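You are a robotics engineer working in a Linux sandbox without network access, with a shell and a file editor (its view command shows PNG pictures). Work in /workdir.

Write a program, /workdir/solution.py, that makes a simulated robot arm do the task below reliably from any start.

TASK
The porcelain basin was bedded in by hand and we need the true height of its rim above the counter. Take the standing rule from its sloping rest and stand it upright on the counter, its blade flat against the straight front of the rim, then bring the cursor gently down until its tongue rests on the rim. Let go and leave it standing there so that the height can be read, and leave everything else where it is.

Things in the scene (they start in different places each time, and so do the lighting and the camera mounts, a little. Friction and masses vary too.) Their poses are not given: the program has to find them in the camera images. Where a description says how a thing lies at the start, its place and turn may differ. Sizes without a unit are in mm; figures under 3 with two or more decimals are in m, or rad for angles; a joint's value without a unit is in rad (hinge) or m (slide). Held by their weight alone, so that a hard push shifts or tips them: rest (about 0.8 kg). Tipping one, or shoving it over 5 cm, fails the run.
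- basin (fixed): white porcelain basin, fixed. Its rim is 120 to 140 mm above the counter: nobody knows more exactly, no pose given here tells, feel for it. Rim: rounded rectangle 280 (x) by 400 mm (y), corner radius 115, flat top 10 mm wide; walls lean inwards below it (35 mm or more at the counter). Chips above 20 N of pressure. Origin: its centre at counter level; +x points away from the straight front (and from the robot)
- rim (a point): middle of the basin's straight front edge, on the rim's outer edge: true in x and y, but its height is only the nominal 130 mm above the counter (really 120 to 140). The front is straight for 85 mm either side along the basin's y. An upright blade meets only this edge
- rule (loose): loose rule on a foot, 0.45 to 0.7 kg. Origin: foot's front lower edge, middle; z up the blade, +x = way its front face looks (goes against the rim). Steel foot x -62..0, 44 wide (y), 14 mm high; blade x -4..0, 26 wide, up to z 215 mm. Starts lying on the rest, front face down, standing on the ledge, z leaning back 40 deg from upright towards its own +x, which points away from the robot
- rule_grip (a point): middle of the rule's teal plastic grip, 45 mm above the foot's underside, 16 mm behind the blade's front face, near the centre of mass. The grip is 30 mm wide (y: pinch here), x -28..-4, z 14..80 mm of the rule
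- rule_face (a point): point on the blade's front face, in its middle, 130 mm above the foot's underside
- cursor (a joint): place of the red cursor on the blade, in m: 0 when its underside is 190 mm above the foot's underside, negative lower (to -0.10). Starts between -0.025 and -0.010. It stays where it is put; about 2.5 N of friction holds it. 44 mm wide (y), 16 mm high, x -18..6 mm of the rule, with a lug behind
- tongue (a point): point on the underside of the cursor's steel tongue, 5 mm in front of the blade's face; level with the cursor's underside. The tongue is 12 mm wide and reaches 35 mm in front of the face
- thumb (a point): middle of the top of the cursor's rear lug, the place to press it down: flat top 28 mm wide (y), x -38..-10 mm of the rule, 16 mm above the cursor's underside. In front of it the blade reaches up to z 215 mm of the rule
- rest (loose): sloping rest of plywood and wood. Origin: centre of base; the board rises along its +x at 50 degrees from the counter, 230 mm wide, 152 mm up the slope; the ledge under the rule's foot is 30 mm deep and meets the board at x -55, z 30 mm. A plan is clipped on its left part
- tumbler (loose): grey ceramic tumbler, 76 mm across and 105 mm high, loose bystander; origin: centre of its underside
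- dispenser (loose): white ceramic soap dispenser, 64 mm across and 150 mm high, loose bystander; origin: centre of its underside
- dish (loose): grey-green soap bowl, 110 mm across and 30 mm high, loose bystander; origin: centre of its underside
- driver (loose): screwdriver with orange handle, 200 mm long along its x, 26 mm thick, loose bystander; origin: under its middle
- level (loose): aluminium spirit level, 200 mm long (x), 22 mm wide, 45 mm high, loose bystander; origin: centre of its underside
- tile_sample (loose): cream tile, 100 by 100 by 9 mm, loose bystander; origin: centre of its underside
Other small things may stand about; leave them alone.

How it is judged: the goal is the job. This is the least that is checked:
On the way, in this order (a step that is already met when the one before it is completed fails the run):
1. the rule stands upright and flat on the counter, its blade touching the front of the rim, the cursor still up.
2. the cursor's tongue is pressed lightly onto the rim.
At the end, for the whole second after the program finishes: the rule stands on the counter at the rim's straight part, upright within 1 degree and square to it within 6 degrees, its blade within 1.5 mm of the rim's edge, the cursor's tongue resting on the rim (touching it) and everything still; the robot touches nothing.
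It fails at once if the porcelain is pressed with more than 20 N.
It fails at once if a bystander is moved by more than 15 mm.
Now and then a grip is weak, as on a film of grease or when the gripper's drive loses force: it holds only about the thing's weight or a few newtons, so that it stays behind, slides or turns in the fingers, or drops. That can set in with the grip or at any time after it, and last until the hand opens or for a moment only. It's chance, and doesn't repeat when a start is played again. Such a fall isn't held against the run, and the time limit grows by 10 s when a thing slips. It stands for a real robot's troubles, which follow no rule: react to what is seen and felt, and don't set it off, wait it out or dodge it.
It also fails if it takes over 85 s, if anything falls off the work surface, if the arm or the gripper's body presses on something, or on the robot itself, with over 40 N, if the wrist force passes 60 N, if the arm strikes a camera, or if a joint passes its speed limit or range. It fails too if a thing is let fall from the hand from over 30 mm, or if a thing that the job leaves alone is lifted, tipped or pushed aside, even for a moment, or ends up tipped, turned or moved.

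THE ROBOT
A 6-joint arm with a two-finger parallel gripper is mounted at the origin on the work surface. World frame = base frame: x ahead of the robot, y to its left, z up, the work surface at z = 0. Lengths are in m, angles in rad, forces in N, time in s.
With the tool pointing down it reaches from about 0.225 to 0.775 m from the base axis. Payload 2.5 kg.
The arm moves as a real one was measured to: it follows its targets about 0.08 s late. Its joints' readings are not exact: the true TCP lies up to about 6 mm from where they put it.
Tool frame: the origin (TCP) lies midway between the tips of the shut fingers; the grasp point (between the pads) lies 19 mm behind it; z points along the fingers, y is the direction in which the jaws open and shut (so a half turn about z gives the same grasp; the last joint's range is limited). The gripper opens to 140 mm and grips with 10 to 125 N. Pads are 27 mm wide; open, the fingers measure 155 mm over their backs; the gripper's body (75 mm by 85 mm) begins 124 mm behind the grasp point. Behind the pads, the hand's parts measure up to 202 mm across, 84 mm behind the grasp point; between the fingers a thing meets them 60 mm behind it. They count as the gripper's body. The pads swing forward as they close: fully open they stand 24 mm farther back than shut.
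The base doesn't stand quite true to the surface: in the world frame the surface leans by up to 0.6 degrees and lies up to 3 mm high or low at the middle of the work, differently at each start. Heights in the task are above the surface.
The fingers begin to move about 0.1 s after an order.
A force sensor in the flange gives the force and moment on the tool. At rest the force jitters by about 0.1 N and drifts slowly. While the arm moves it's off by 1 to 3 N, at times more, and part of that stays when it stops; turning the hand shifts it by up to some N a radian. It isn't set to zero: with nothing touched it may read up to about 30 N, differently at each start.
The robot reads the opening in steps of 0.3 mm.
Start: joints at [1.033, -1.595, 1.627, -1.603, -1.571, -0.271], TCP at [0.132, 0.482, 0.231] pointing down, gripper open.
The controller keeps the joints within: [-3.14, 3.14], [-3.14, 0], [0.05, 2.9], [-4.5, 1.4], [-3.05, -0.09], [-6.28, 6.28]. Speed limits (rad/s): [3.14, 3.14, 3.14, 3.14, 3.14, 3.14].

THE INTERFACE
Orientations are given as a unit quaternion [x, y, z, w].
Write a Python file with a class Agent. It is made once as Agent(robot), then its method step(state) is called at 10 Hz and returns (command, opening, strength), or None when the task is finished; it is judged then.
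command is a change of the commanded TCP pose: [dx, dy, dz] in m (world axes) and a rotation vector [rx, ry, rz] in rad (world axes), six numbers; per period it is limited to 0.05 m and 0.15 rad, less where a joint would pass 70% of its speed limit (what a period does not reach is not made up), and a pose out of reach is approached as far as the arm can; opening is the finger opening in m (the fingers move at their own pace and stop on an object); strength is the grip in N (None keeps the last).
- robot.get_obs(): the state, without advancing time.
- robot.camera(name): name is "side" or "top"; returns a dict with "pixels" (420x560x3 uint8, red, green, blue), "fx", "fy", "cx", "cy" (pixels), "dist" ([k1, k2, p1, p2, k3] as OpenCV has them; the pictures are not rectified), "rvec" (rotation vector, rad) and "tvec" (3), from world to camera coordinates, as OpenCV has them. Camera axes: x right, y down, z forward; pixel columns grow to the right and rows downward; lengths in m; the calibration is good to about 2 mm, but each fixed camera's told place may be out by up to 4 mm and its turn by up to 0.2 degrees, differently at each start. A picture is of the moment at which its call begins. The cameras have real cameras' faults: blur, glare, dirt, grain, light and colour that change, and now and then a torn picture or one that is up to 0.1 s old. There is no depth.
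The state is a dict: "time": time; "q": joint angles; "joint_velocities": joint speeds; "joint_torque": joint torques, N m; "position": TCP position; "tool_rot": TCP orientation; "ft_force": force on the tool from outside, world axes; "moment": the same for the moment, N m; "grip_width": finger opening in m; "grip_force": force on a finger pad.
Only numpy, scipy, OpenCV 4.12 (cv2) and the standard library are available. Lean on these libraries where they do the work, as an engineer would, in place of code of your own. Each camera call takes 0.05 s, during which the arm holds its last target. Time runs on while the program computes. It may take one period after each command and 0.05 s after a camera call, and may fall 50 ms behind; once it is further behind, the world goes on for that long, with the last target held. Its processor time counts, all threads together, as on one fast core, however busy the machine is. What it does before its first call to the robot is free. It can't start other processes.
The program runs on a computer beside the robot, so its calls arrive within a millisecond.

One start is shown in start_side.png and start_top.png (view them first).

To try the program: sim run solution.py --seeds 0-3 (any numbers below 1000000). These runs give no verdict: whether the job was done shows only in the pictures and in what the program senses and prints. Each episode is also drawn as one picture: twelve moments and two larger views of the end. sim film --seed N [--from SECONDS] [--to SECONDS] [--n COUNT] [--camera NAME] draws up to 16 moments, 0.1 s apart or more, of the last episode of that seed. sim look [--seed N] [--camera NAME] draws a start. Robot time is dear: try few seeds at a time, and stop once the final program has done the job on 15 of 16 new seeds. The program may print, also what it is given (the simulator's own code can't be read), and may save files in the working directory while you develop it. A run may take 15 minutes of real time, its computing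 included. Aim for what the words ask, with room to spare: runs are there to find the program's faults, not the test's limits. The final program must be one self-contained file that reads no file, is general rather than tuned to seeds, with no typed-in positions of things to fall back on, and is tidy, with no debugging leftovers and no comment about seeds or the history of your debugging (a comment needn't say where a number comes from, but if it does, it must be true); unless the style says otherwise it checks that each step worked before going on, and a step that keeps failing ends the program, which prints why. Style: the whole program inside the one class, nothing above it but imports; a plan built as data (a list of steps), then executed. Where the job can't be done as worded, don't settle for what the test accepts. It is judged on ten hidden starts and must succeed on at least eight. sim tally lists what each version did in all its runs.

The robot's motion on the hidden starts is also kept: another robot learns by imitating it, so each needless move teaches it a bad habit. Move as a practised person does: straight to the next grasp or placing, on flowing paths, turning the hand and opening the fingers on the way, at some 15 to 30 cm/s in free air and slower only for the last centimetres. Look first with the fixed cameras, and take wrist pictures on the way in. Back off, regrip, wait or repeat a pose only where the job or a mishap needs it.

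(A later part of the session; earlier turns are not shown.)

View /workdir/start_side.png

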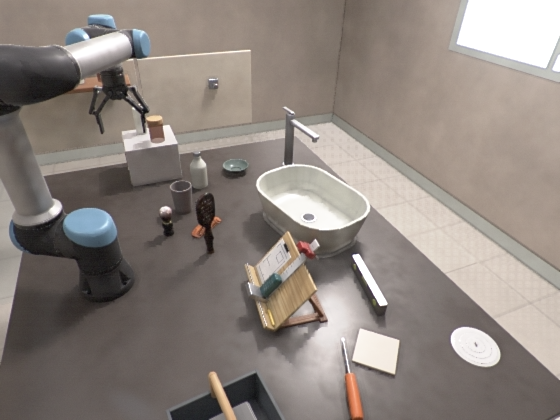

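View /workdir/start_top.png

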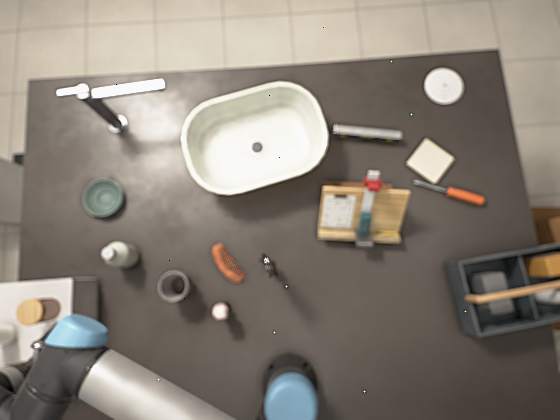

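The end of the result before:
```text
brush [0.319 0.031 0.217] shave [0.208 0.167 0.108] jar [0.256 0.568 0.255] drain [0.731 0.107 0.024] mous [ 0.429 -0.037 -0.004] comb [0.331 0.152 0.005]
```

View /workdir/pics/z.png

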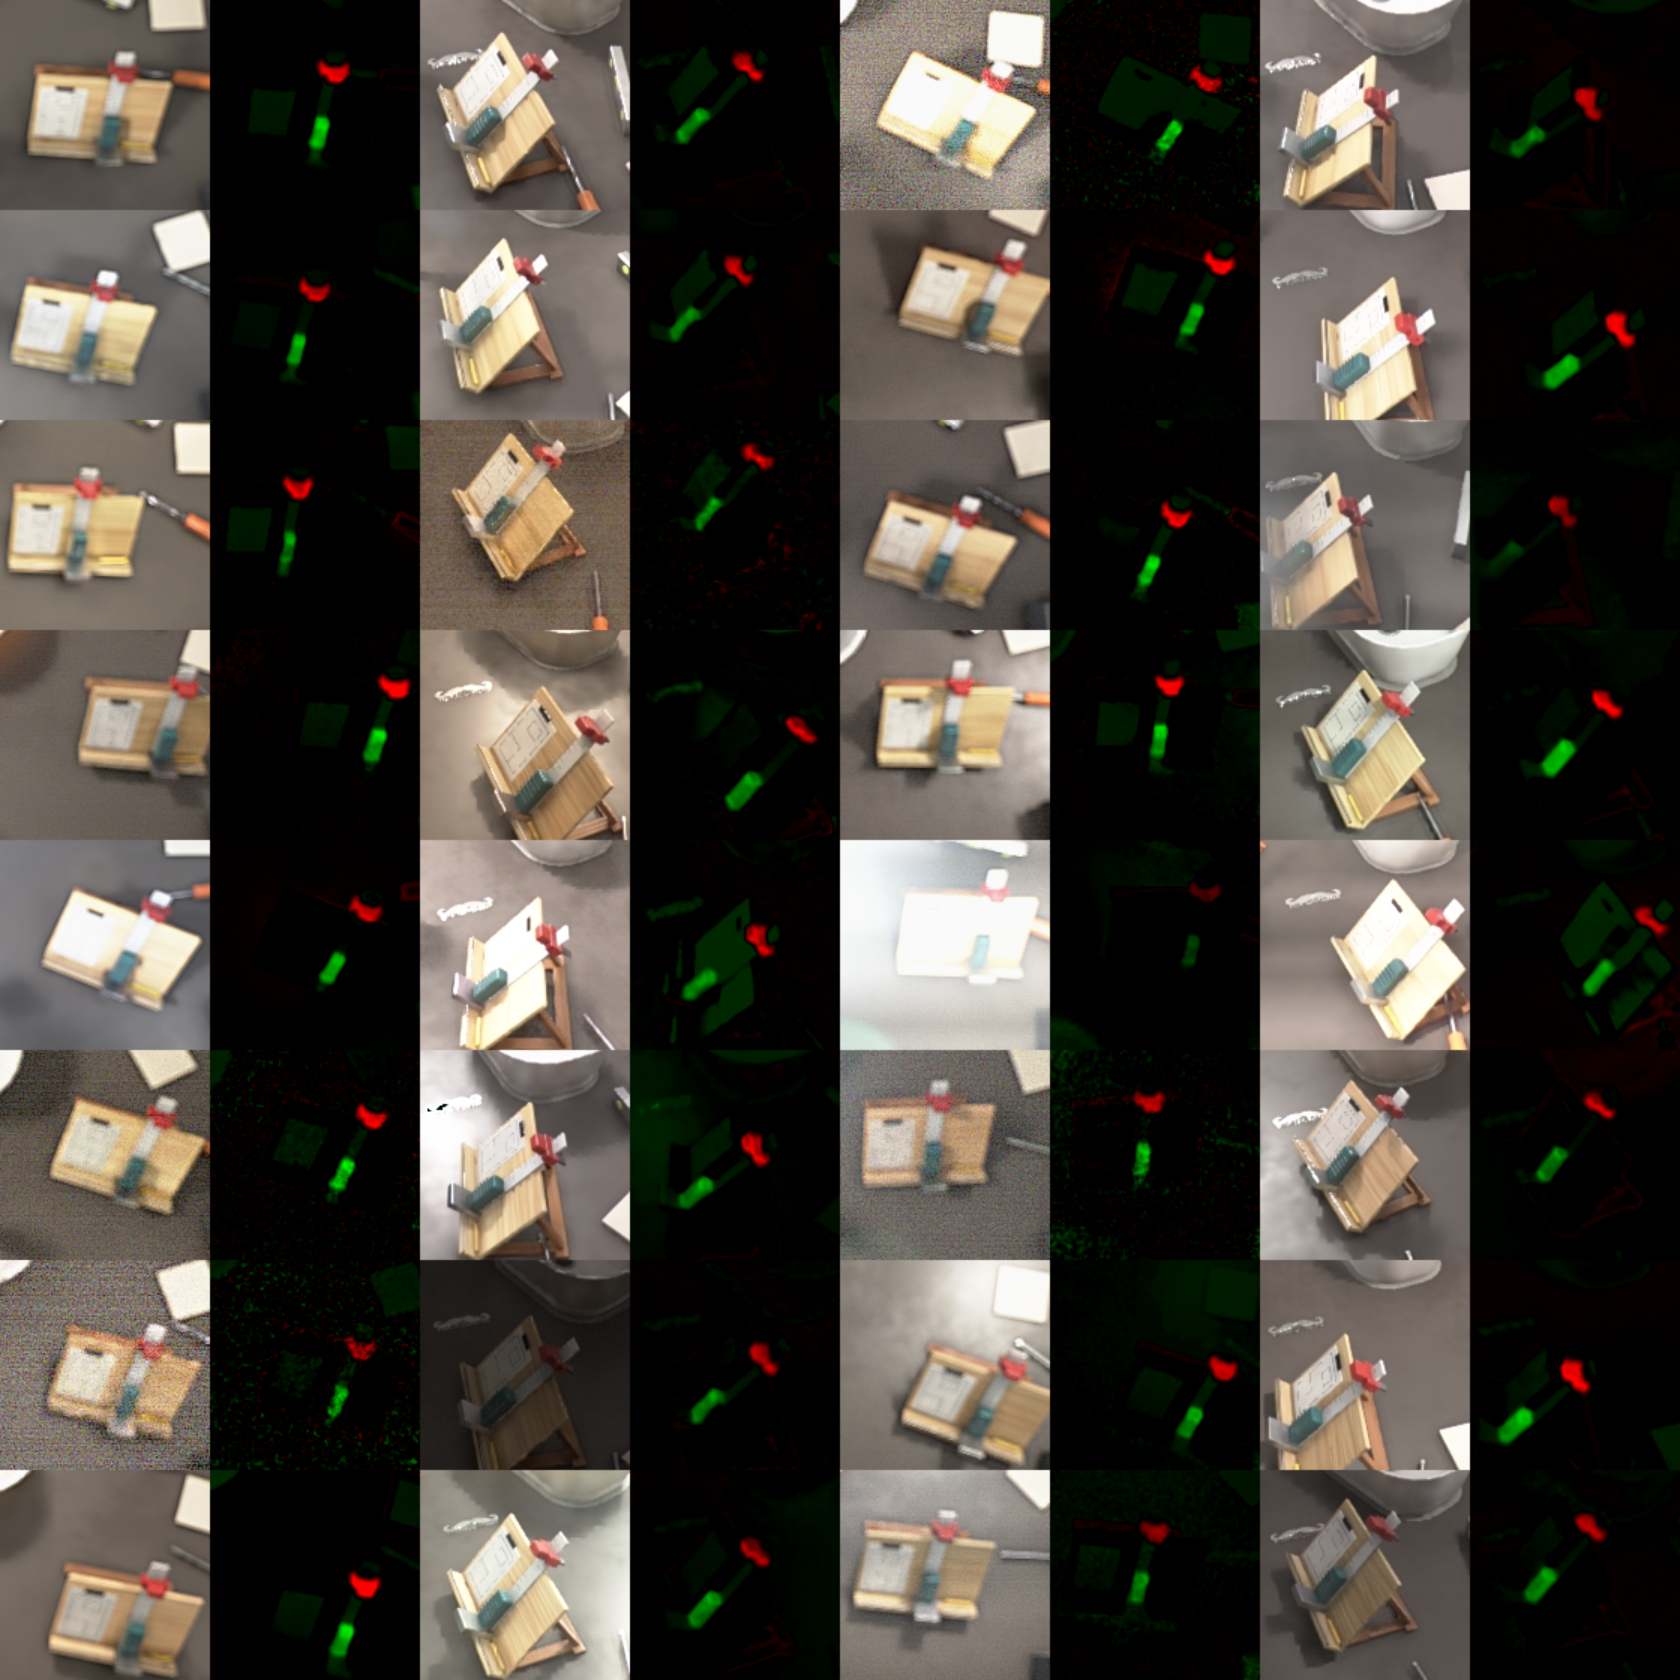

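```bash
cd /workdir; cat > vis.py <<'E'
import itertools
import cv2
import numpy as np
from scipy.ndimage import map_coordinates
from scipy.optimize import least_squares
from scipy.spatial.transform import Rotation as Rot


class V:
    LEAN = np.radians(40)
    LEDGE_Z = 0.030
    RIM_HALF = (0.140, 0.200)
    RIM_RADIUS = 0.115
    RIM_Z = 0.130
    GRIP = np.array([-0.016, 0.0, 0.047])
    # boxes (x0,x1,half y,z0,z1)
    BOXES = {"foot": (-0.062, 0.0, 0.022, 0.0, 0.014),
             "blade": (-0.004, 0.0, 0.013, 0.014, 0.215),
             "grip": (-0.028, -0.004, 0.015, 0.014, 0.080),
             "cursor": (-0.018, 0.006, 0.022, 0.190, 0.206),
             "lug": (-0.038, -0.018, 0.014, 0.190, 0.206)}

    def view(self, shots):
        v = dict(shots[0])
        v["K"] = np.array([[v["fx"], 0, v["cx"]], [0, v["fy"], v["cy"]], [0, 0, 1]])
        v["R"] = cv2.Rodrigues(v["rvec"])[0]
        v["eye"] = -v["R"].T @ v["tvec"]
        a, b, c = (s["pixels"] for s in shots)
        image = np.maximum(np.minimum(a, b), np.minimum(np.maximum(a, b), c))
        image = cv2.GaussianBlur(image.astype(np.float32), (0, 0), 0.8)
        log = np.log(image + 12)
        few = log[::5, ::5][image[::5, ::5].max(2) < 245]
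        log -= np.median(few - few.mean(1, keepdims=True), axis=0)
        r, g, b = cv2.split(log)
        v["log"] = log
        v["grey"] = image.mean(2)
        v["teal"] = np.maximum(np.minimum(g - r, 1.3 * (b - r)), 0)
        v["red"] = np.maximum(r - g - 1.5 * np.abs(g - b), 0)
        return v

    @staticmethod
    def project(v, points):
        p = points @ v["R"].T + v["tvec"]
        x, y = p[..., 0] / p[..., 2], p[..., 1] / p[..., 2]
        k1, k2, p1, p2, k3 = v["dist"]
        r2 = np.minimum(x * x + y * y, 1.0)
        k = 1 + r2 * (k1 + r2 * (k2 + r2 * k3))
        return np.stack([v["fx"] * (x * k + 2 * p1 * x * y + p2 * (r2 + 2 * x * x)) + v["cx"],
                         v["fy"] * (y * k + 2 * p2 * x * y + p1 * (r2 + 2 * y * y)) + v["cy"]], -1)

    @staticmethod
    def sample(image, uv):
        uv = uv.astype(np.float32)
        return cv2.remap(image, uv[..., 0], uv[..., 1], cv2.INTER_LINEAR)

    def rim_outline(self, p, n=96):
        hx, hy = self.RIM_HALF; r = self.RIM_RADIUS
        pts=[];nrm=[]
        for q in range(4):
            a = (q + np.linspace(0, 1, 13)) * np.pi / 2
            d = np.c_[np.cos(a), np.sin(a)]
            c = np.sign(d[6]) * (hx - r, hy - r)
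            pts.append(c + r * d); nrm.append(d)
            nxt = np.sign([np.cos(a[6] + np.pi / 2), np.sin(a[6] + np.pi / 2)]) * (hx - r, hy - r)
            t = np.linspace(0, 1, int(np.linalg.norm(nxt - c) / 0.012))[1:-1, None]
            pts.append(c + t * (nxt - c) + r * d[-1]); nrm.append(np.tile(d[-1], (len(t), 1)))
        R = Rot.from_euler("z", p[2]).as_matrix()[:, :2]
        return np.vstack(pts) @ R.T + (p[0], p[1], p[3]), np.vstack(nrm) @ R.T

    def find_basin(self, views):
        cell = 0.008
        xs, ys = np.arange(0.2, 1.15, cell), np.arange(-0.7, 0.7, cell)
        grid = np.stack(np.meshgrid(xs, ys, [self.RIM_Z], indexing="ij"), -1)[:, :, 0]
        gx = gy = 0
        for v in views:
            flat = cv2.GaussianBlur(self.sample(cv2.GaussianBlur(v["grey"],(0,0),1.0), self.project(v, grid)), (0, 0), 0.8)
            dx, dy = cv2.Sobel(flat, -1, 0, 1), cv2.Sobel(flat, -1, 1, 0)
            size = np.hypot(dx, dy)
            size += cv2.blur(size, (15, 15)) + 2
            gx, gy = gx + dx / size, gy + dy / size
        best = (-np.inf,)
        for yaw in np.radians(np.arange(-45, 46, 5)):
            pts, nrm = self.rim_outline((0, 0, yaw, 0))
            i, j = (np.round(pts[:, :2] / cell).astype(int) + 30).T
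            kernel = np.zeros((61, 61, 2), np.float32)
            kernel[i, j] = -nrm[:, :2]
            score = cv2.matchTemplate(np.dstack([gx, gy]), kernel, cv2.TM_CCORR) / len(pts)
            _, top, _, (j, i) = cv2.minMaxLoc(score)
            best = max(best, (top, xs[i + 30], ys[j + 30], yaw))
        p = np.array([*best[1:], self.RIM_Z])
        for reach in (5.0, 3.0, 2.0):
            pts, nrm = self.rim_outline(p)
            found = []
            for v in views:
                uv = self.project(v, pts)
                along = self.project(v, pts + 0.001 * np.cross([0, 0, 1], nrm)) - uv
                n = np.c_[-along[:, 1], along[:, 0]]
                n *= np.sign(np.sum(n * (self.project(v, pts + 0.001 * nrm) - uv), 1))[:, None] / np.linalg.norm(n, axis=1, keepdims=True)
                s = np.arange(-reach, reach + 0.1, 0.25)
                line = uv[:, None] + s[:, None] * n[:, None]
                drop = self.sample(v["grey"], line - 0.7 * n[:, None]) - self.sample(v["grey"], line + 0.7 * n[:, None])
                k = drop.argmax(1)
                w = np.sqrt(np.clip(drop.max(1) / 25, 0, 1)) * (k > 0) * (k < len(s) - 1)
                found.append((v, uv + s[k, None] * n, n, w))

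            def residual(q):
                pts, nrm = self.rim_outline(q)
                out = [w * np.sum((self.project(v, pts + q[4 + i] * nrm) - uv) * n, 1) for i, (v, uv, n, w) in enumerate(found)]
                return np.concatenate(out + [[(q[3] - self.RIM_Z) / 0.01], q[4:] / 0.001])
            fit = least_squares(residual, np.r_[p[:4], 0, 0], loss="soft_l1", f_scale=0.5, x_scale=0.01, max_nfev=8)
            p = fit.x
        return p, best[0]

    # ---- rule
    def rule_edges(self, v, R, t, cursor, hidden=None):
        """points on visible box edges (rule frame) with their directions"""
        eye = R.T @ (v["eye"] - t)
        names = list(self.BOXES)
        lo = np.array([[b[0], -b[2], b[3]] for b in self.BOXES.values()])
        hi = np.array([[b[1], b[2], b[4]] for b in self.BOXES.values()])
        lo[3:, 2] += cursor; hi[3:, 2] += cursor
        P, D, B = [], [], []
        for b in range(len(lo)):
            seen = np.stack([eye < lo[b], eye > hi[b]])
            for axis in range(3):
                i, j = (axis + 1) % 3, (axis + 2) % 3
                for si, sj in itertools.product((0, 1), repeat=2):
                    if seen[si, i] == seen[sj, j]:
                        continue
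                    n = max(2, int((hi[b, axis] - lo[b, axis]) / 0.004))
                    p = np.empty((n, 3))
                    p[:, axis] = lo[b, axis] + (np.arange(n) + 0.5) / n * (hi[b, axis] - lo[b, axis])
                    p[:, i], p[:, j] = (lo, hi)[si][b, i], (lo, hi)[sj][b, j]
                    P.append(p); D.append(np.tile(np.eye(3)[axis], (n, 1))); B.append(np.full(n, b))
        P, D, B = np.vstack(P), np.vstack(D), np.concatenate(B)
        ray = (eye - P)[:, None]
        a, b = (lo - 2e-4 - P[:, None]) / ray, (hi + 2e-4 - P[:, None]) / ray
        near, far = np.minimum(a, b).max(2), np.maximum(a, b).min(2)
        blocked = (far > np.maximum(near, 0)) & (np.arange(len(lo)) != B[:, None])
        keep = ~blocked.any(1)
        return P[keep], D[keep], B[keep]

    def fit_rule(self, views, R, t, cursor, stiffness, reaches=(3.0, 2.0, 1.5)):
        """stiffness: prior sigmas for rot (world rotvec), t"""
        R0, g0 = R, t + R @ self.GRIP
        q = np.r_[np.zeros(6), cursor, np.zeros(4)]
        def pose(q):
            R = cv2.Rodrigues(q[:3])[0] @ R0
            return R, g0 + q[3:6] - R @ self.GRIP
        for reach in reaches:
            R, t = pose(q)
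            found = []
            for i, v in enumerate(views):
                P, D, B = self.rule_edges(v, R, t, q[6])
                uv = self.project(v, P @ R.T + t)
                along = self.project(v, (P + 0.001 * D) @ R.T + t) - uv
                uv += q[7 + 2 * i:9 + 2 * i]
                n = np.c_[-along[:, 1], along[:, 0]] / np.linalg.norm(along, axis=1, keepdims=True)
                s = np.arange(-reach, reach + 0.1, 0.25)
                line = uv[:, None] + s[:, None] * n[:, None]
                step = self.sample(v["edge"], line - 0.7 * n[:, None]) - self.sample(v["edge"], line + 0.7 * n[:, None])
                step = np.linalg.norm(step, axis=2)
                k = (step * np.exp(-0.3 * (s / reach) ** 2)).argmax(1)
                w = np.sqrt(np.clip(step.max(1) / np.median(step.max(1)), 0, 1)) * (k > 0) * (k < len(s) - 1)
                P = P.copy(); P[B >= 3, 2] -= q[6]
                found.append((v, P, B >= 3, uv + s[k, None] * n, n, w))

            def residual(q):
                R, t = pose(q)
                out = []
                for i, (v, P, slides, uv, n, w) in enumerate(found):
                    world = P @ R.T + t + np.outer(slides * q[6], R[:, 2])
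                    e = w * np.sum((self.project(v, world) + q[7 + 2 * i:9 + 2 * i] - uv) * n, 1)
                    out.append(e / (1 + (e / 0.7) ** 2) ** 0.25)
                return np.concatenate(out + [q[:6] / stiffness, [(q[6] - cursor) / 0.01], q[7:] / 1.0])
            q = least_squares(residual, q, method="lm", x_scale=np.r_[[0.01] * 3, [0.001] * 4, [0.5] * 4], max_nfev=4).x
        self.dbg = q, found
        return *pose(q), q[6]

    def find_on_rest(self, views):
        cell = 0.004
        xs, ys = np.arange(0.1, 0.8, cell), np.arange(-0.7, 0.7, cell)
        lean = Rot.from_euler("y", self.LEAN)
        grip, cursor = lean.apply(self.GRIP), lean.apply([-0.016, 0, 0.180])
        maps = []
        for colour, z in (("teal", grip[2]), ("red", cursor[2])):
            grid = np.stack(np.meshgrid(xs, ys, [z + self.LEDGE_Z], indexing="ij"), -1)[:, :, 0]
            flat = []
            for v in views:
                blob = cv2.GaussianBlur(v[colour], (0, 0), 2.5) - cv2.GaussianBlur(v[colour], (0, 0), 8)
                flat.append(self.sample(np.maximum(blob, 0), self.project(v, grid)) + 0.01)
            maps.append(np.log(flat[0] * flat[1]))
        best = (-np.inf,)
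        for yaw in np.radians(np.arange(-70, 71, 2)):
            d = (cursor[0] - grip[0]) / cell * np.array([np.cos(yaw), np.sin(yaw)])
            shifted = cv2.warpAffine(maps[1], np.array([[1, 0, -d[1]], [0, 1, -d[0]]]), maps[1].shape[::-1], borderValue=-10)
            _, top, _, (j, i) = cv2.minMaxLoc(maps[0] + shifted)
            best = max(best, (top, xs[i], ys[j], yaw))
        R = (Rot.from_euler("z", best[3]) * lean).as_matrix()
        t = np.array([best[1], best[2], grip[2] + self.LEDGE_Z]) - R @ self.GRIP
        return R, t, best[0]
E
cat > tv.py <<'E'
import pickle,cv2,numpy as np,time,sys
from vis import *
cv2.setNumThreads(1)
A=V();rows=[];rb=[]
for k in range(16):
    d=pickle.load(open(f'data/g{k}.pkl','rb'));t0=time.time()
    vs=[A.view(d[n]) for n in('top','side')];t1=time.time()
    for v in vs:
        m=v['log'].mean(2,keepdims=True); v['edge']=(v['log']-0.6*m).astype(np.float32)
    p,s=A.find_basin(vs);t2=time.time()
    R0,tt0,s2=A.find_on_rest(vs);t3=time.time()
    R,t,c=A.fit_rule(vs,R0,tt0,-0.018,np.array([.003,.003,1,1,1,.002]));t4=time.time()
    yaw=lambda R:np.degrees(np.arctan2(-R[0,1],R[1,1]))
    print(k,'basin',p.round(4),round(s,2),'rule',t.round(4),((t+R@A.GRIP-tt0-R0@A.GRIP)*1000).round(1),'yaw %.1f %.1f lean %.1f cur %.4f sc %.1f'%(yaw(R0),yaw(R),np.degrees(np.arccos(R[2,2])),c,s2),A.dbg[0][7:].round(1),np.diff([t0,t1,t2,t3,t4]).round(2))
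    r=[];r2=[]
    for i,v in enumerate(vs):
        def crop(uv,W,S):
            x,y=(uv.mean(0)-W/2).astype(int);y=max(y,0)
            im=cv2.resize(v['pixels'][y:y+W,x:x+W,::-1],None,fx=S,fy=S,interpolation=cv2.INTER_CUBIC)
            for u in uv: cv2.circle(im,tuple(np.round((u-(x,y)+.5)*S-.5).astype(int)),1,(255,0,255),-1)
            return im
        P,D,B=A.rule_edges(v,R,t,c)
        r.append(crop(A.project(v,P@R.T+t)+A.dbg[0][7+2*i:9+2*i],96,3))
        r2.append(crop(A.project(v,A.rim_outline(p)[0]),160,2))
    rows.append(np.hstack(r));rb.append(np.hstack(r2))
for n,rows in(('z',rows),('z2',rb)):
    rows+=[rows[0]*0]*2
    cv2.imwrite(f'pics/{n}.png',np.vstack([np.hstack(rows[i*3:i*3+3]) for i in range(6)]))
E
OMP_NUM_THREADS=1 python3 tv.py
```

View /workdir/pics/z.png

View /workdir/pics/z2.png

```text
0 basin [0.7326 0.1084 0.2527 0.1219 0.0026 0.0028] 1.41 rule [ 0.3704 -0.2863  0.0296] [ 0.4  0.  -0.4] yaw -6.0 -5.4 lean 40.1 cur -0.0136 sc -5.6 [ 0.6 -1.1 -1.2  0.4] [0.04 0.15 0.08 0.07]
1 basin [0.7261 0.1829 0.2813 0.1156 0.0039 0.0009] 1.31 rule [ 0.3557 -0.2338  0.0285] [ 1.4  2.2 -1.5] yaw -10.0 -12.9 lean 40.2 cur -0.0108 sc -6.0 [-0.8  0.4  0.3  1.2] [0.05 0.1  0.04 0.03]
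2 basin [ 0.7274  0.1105 -0.0236  0.1346  0.0008 -0.0008] 1.44 rule [ 0.4075 -0.2324  0.0306] [1.4 0.5 0.6] yaw 8.0 2.9 lean 40.0 cur -0.0126 sc -6.7 [ 0.2 -0.  -0.2 -0.2] [0.02 0.1  0.04 0.03]
3 basin [0.7056 0.1028 0.1493 0.1175 0.0032 0.0013] 1.22 rule [ 0.3947 -0.3727  0.0291] [ 0.6  1.8 -0.9] yaw -10.0 -5.1 lean 40.0 cur -0.0154 sc -5.9 [ 0.4 -0.8 -0.8  0.7] [0.02 0.1  0.04 0.03]
4 basin [0.7372 0.1593 0.0444 0.1236 0.0024 0.0029] 1.35 rule [ 0.3513 -0.2928  0.0291] [-0.8  2.5 -0.9] yaw -28.0 -28.5 lean 40.1 cur -0.0114 sc -5.7 [ 0.6  0.3 -0.2 -0. ] [0.02 0.1  0.04 0.03]
5 basin [ 0.6688  0.056  -0.028   0.1337  0.0022  0.0015] 1.47 rule [ 0.3626 -0.3181  0.0296] [-1.  -1.4 -0.4] yaw -28.0 -23.9 lean 40.0 cur -0.0133 sc -5.6 [ 1.  -0.7 -1.   0.2] [0.02 0.1  0.04 0.03]
6 basin [ 0.7074  0.0354  0.2377  0.1418  0.0018 -0.001 ] 1.44 rule [ 0.3636 -0.328   0.0292] [ 1.3  0.8 -0.8] yaw -8.0 -10.3 lean 40.0 cur -0.0105 sc -6.8 [-0.  -0.1 -0.1  0.7] [0.02 0.09 0.04 0.03]
7 basin [0.7098 0.0739 0.1689 0.1386 0.002  0.0037] 1.14 rule [ 0.3375 -0.3225  0.0299] [ 3.4  3.7 -0.1] yaw -8.0 -5.9 lean 40.0 cur -0.0189 sc -6.0 [ 1.1 -0.7 -1.1  0.1] [0.02 0.1  0.04 0.03]
8 basin [6.852e-01 7.470e-02 2.140e-01 1.290e-01 9.000e-04 2.000e-04] 1.47 rule [ 0.3675 -0.2899  0.0301] [-1.1  0.9  0.1] yaw -32.0 -30.9 lean 40.0 cur -0.0145 sc -6.1 [ 1.4 -0.9 -0.8 -0.2] [0.02 0.09 0.05 0.03]
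9 basin [0.7391 0.1779 0.0778 0.1215 0.0028 0.001 ] 1.4 rule [ 0.3885 -0.3496  0.0294] [ 5.4  0.  -0.7] yaw -20.0 -20.9 lean 40.1 cur -0.0187 sc -5.3 [ 0.  -0.3 -0.7  0.5] [0.02 0.1  0.05 0.03]
10 basin [ 7.448e-01  9.870e-02 -1.900e-03  1.353e-01  6.000e-04 -3.000e-04] 1.5 rule [ 0.3303 -0.2825  0.0304] [-0.3  1.3  0.4] yaw -10.0 -13.7 lean 40.0 cur -0.0129 sc -7.7 [ 1.4 -0.4 -0.9 -0.5] [0.02 0.09 0.04 0.03]
11 basin [ 0.6838  0.0491 -0.0057  0.1387  0.0024  0.0015] 1.41 rule [ 0.3887 -0.2813  0.03  ] [ 6.6  1.1 -0. ] yaw -6.0 -5.4 lean 40.1 cur -0.0214 sc -5.3 [ 0.9 -0.2 -0.6 -0.2] [0.02 0.1  0.04 0.03]
12 basin [ 7.081e-01  1.333e-01 -5.350e-02  1.195e-01  1.000e-04  2.300e-03] 0.95 rule [ 0.4347 -0.3448  0.0311] [ 0.7 -0.6  1.1] yaw -6.0 0.6 lean 40.1 cur -0.0187 sc -7.9 [ 0.9  0.6 -0.1 -0.7] [0.02 0.09 0.04 0.03]
13 basin [ 0.722   0.1412 -0.0072  0.1274  0.0025  0.001 ] 1.51 rule [ 0.4073 -0.2548  0.0296] [ 1.4  1.8 -0.4] yaw -0.0 2.0 lean 40.1 cur -0.0156 sc -6.4 [ 0.5 -1.4 -1.5  0.6] [0.02 0.09 0.04 0.03]
14 basin [ 0.7345  0.1629 -0.0406  0.1261  0.0021  0.0016] 1.37 rule [ 0.318  -0.3245  0.0274] [-1.   5.5 -2.6] yaw -20.0 -19.6 lean 40.1 cur -0.0135 sc -5.3 [ 0.7  0.3 -0.   0.7] [0.02 0.1  0.05 0.03]
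15 basin [7.084e-01 6.880e-02 2.570e-01 1.285e-01 3.500e-03 6.000e-04] 1.45 rule [ 0.3889 -0.2542  0.0292] [-1.2  4.1 -0.8] yaw -8.0 -5.5 lean 40.1 cur -0.0181 sc -6.5 [ 1.3  0.7  0.1 -0.1] [0.02 0.1  0.05 0.03]
```

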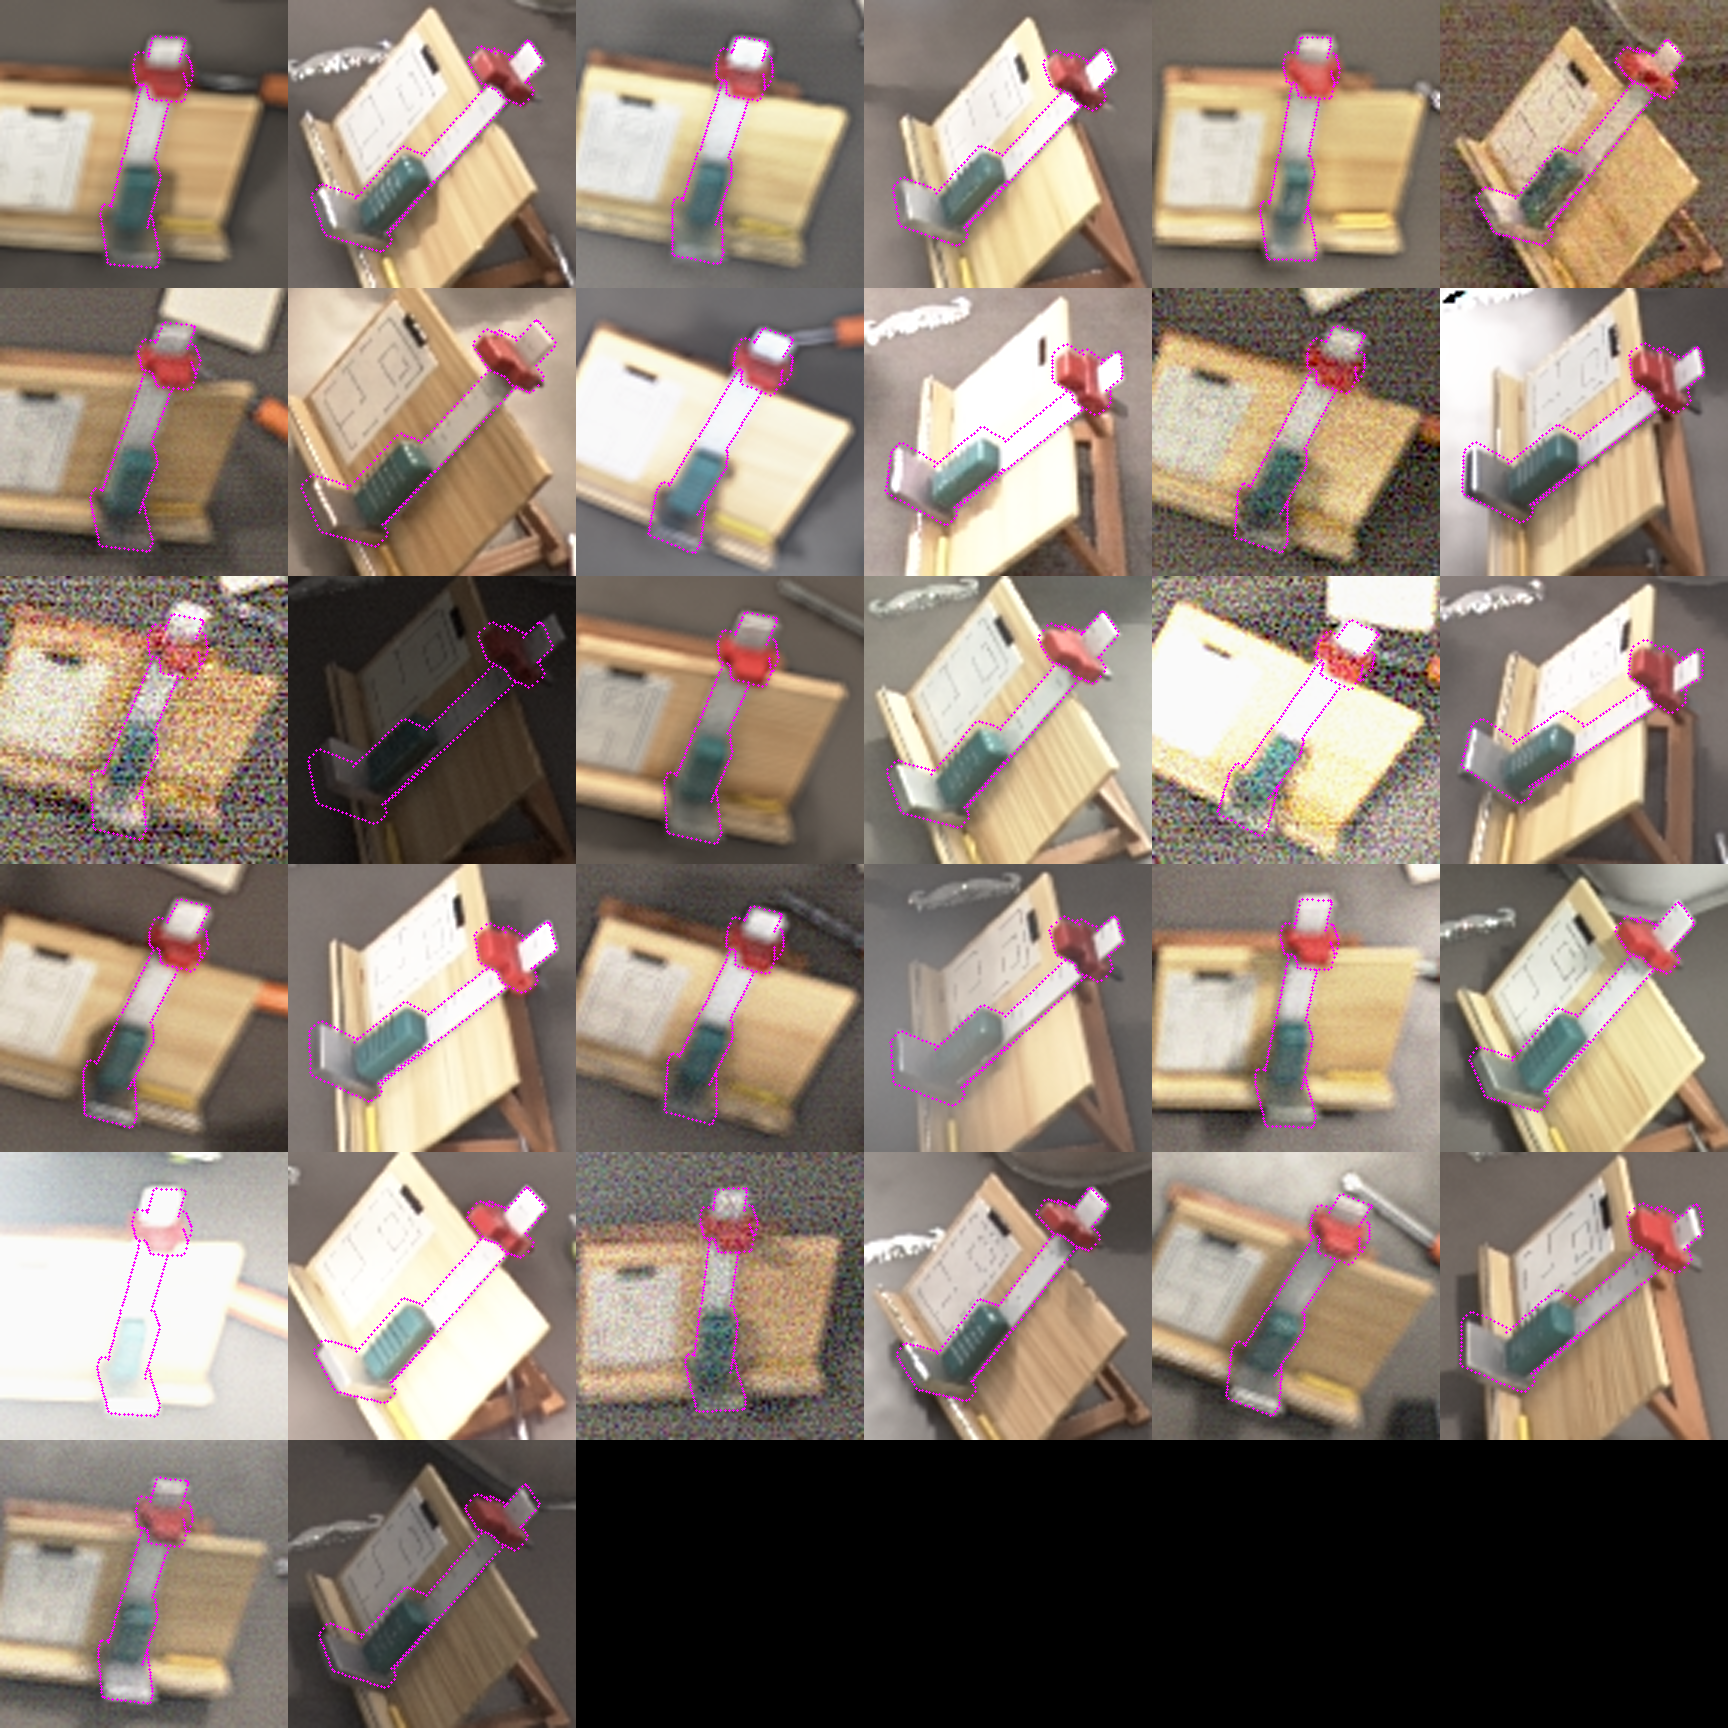

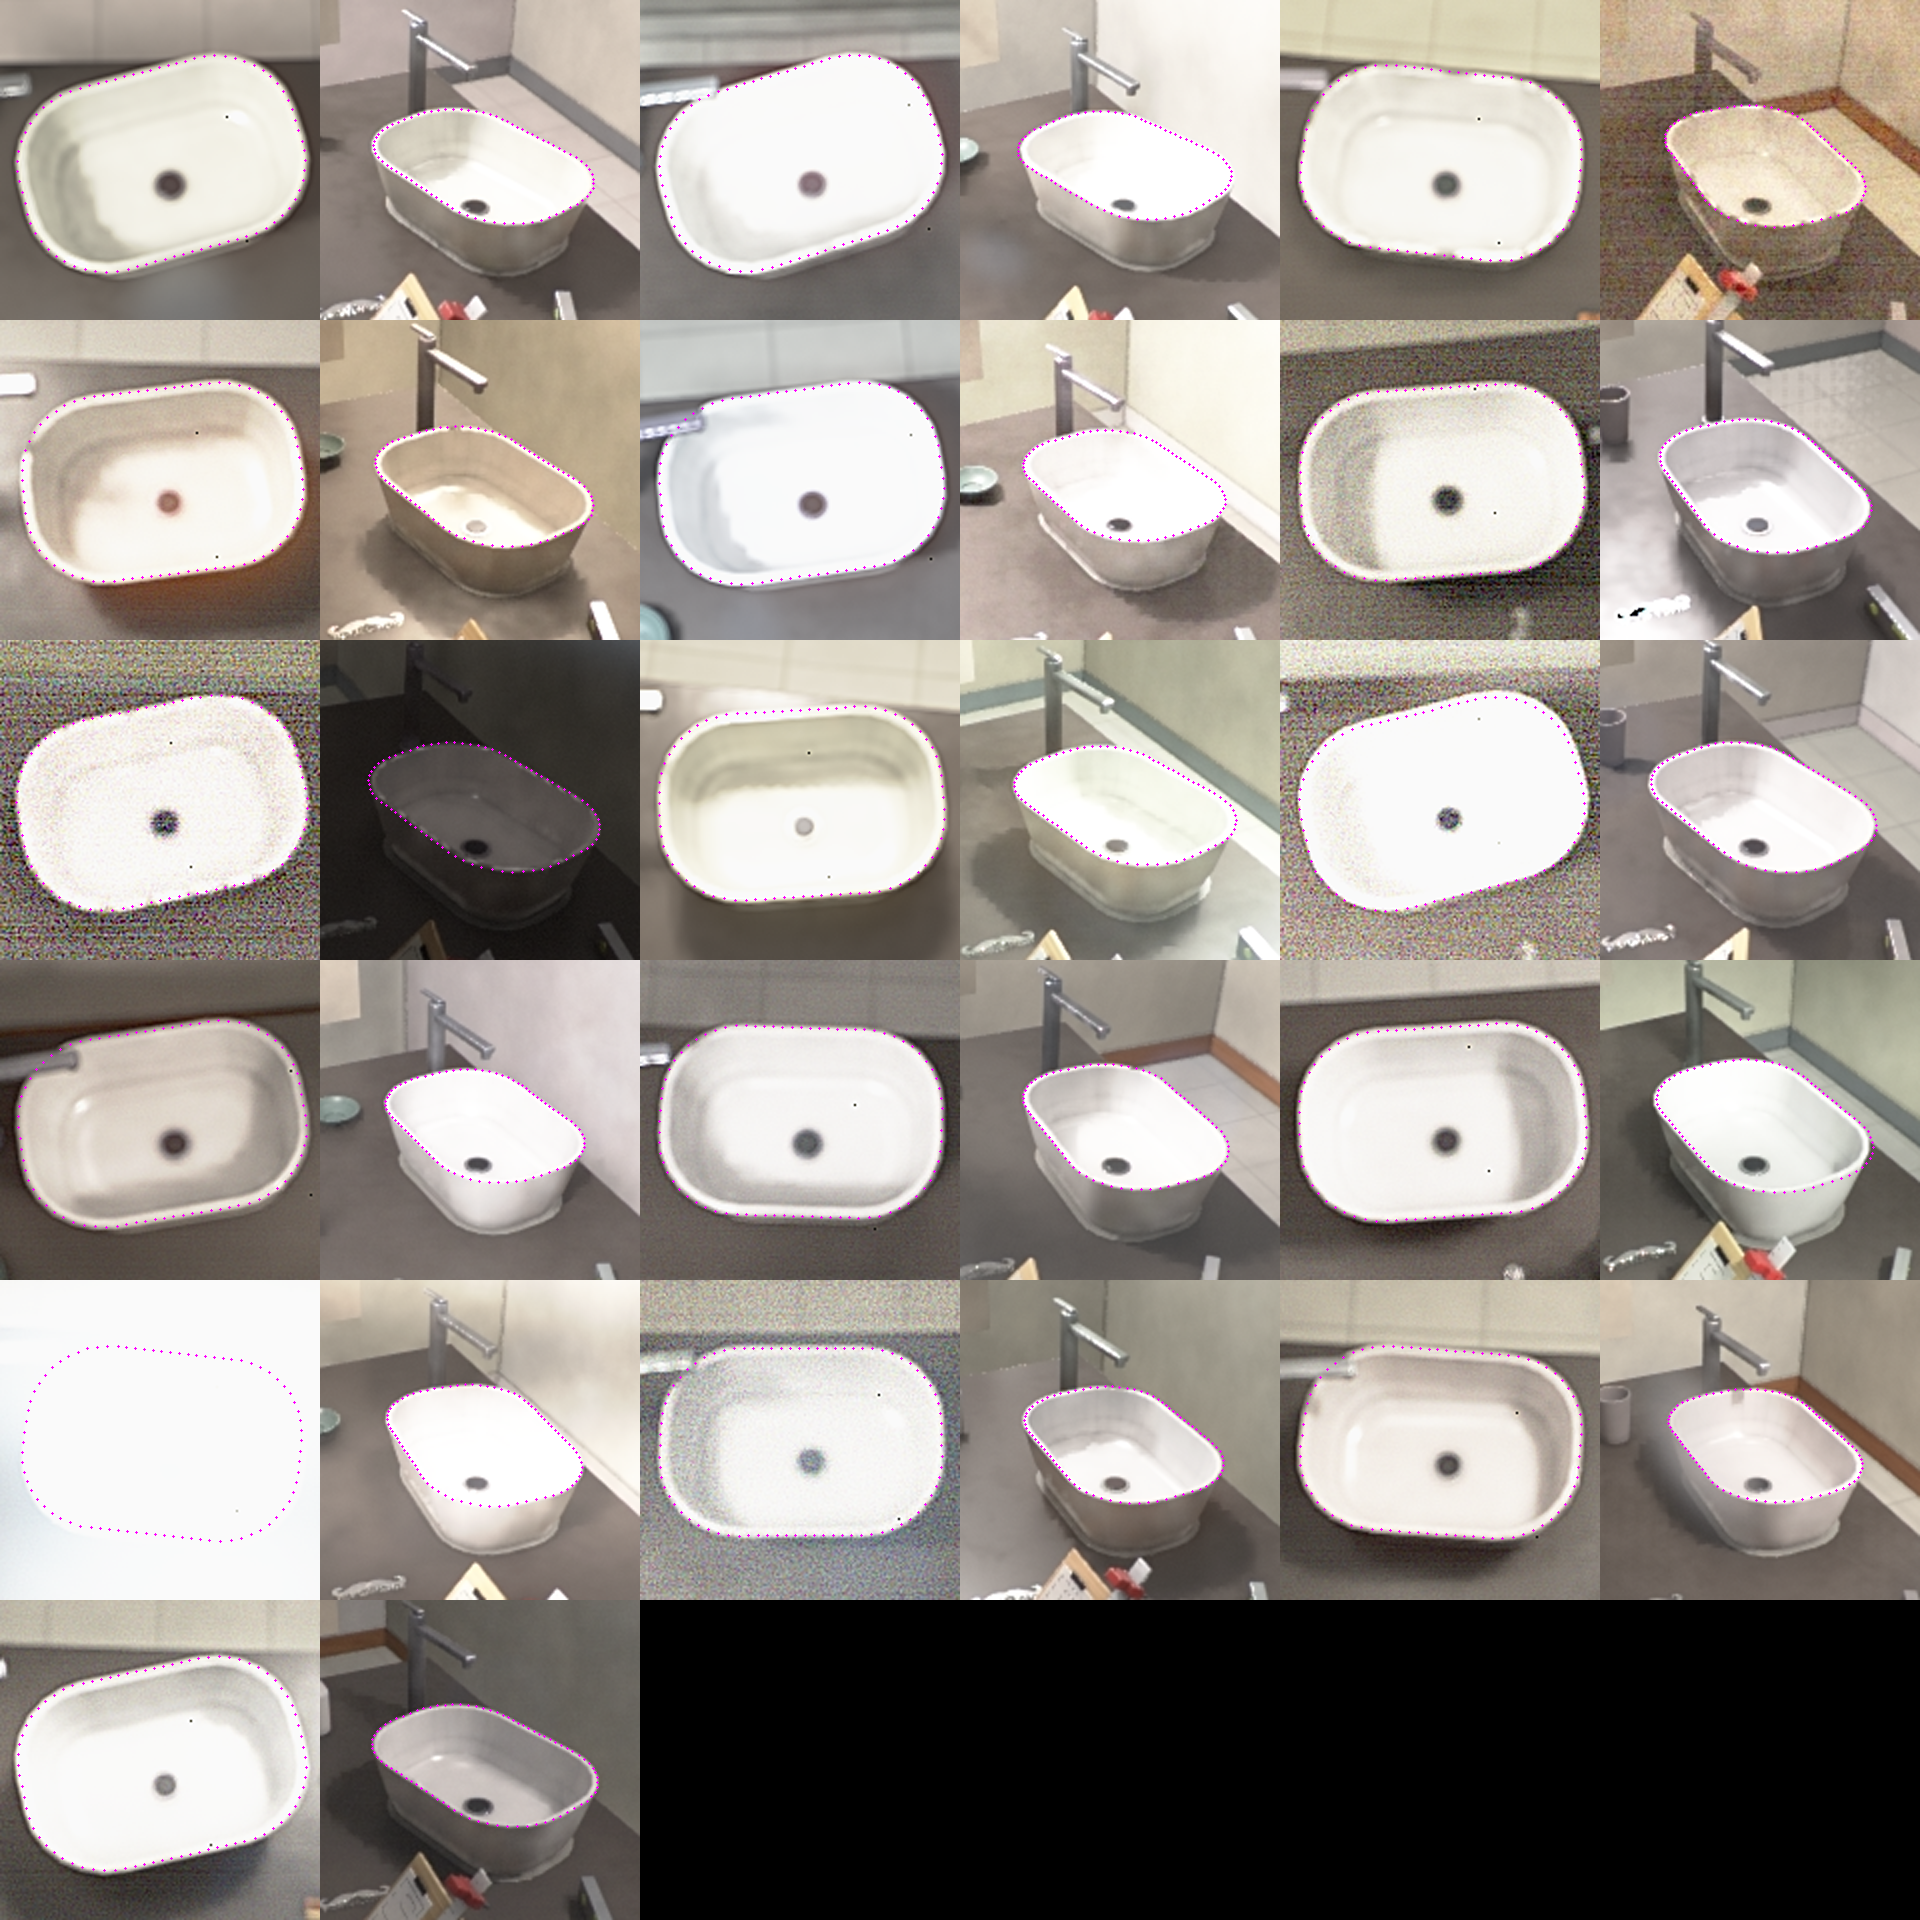

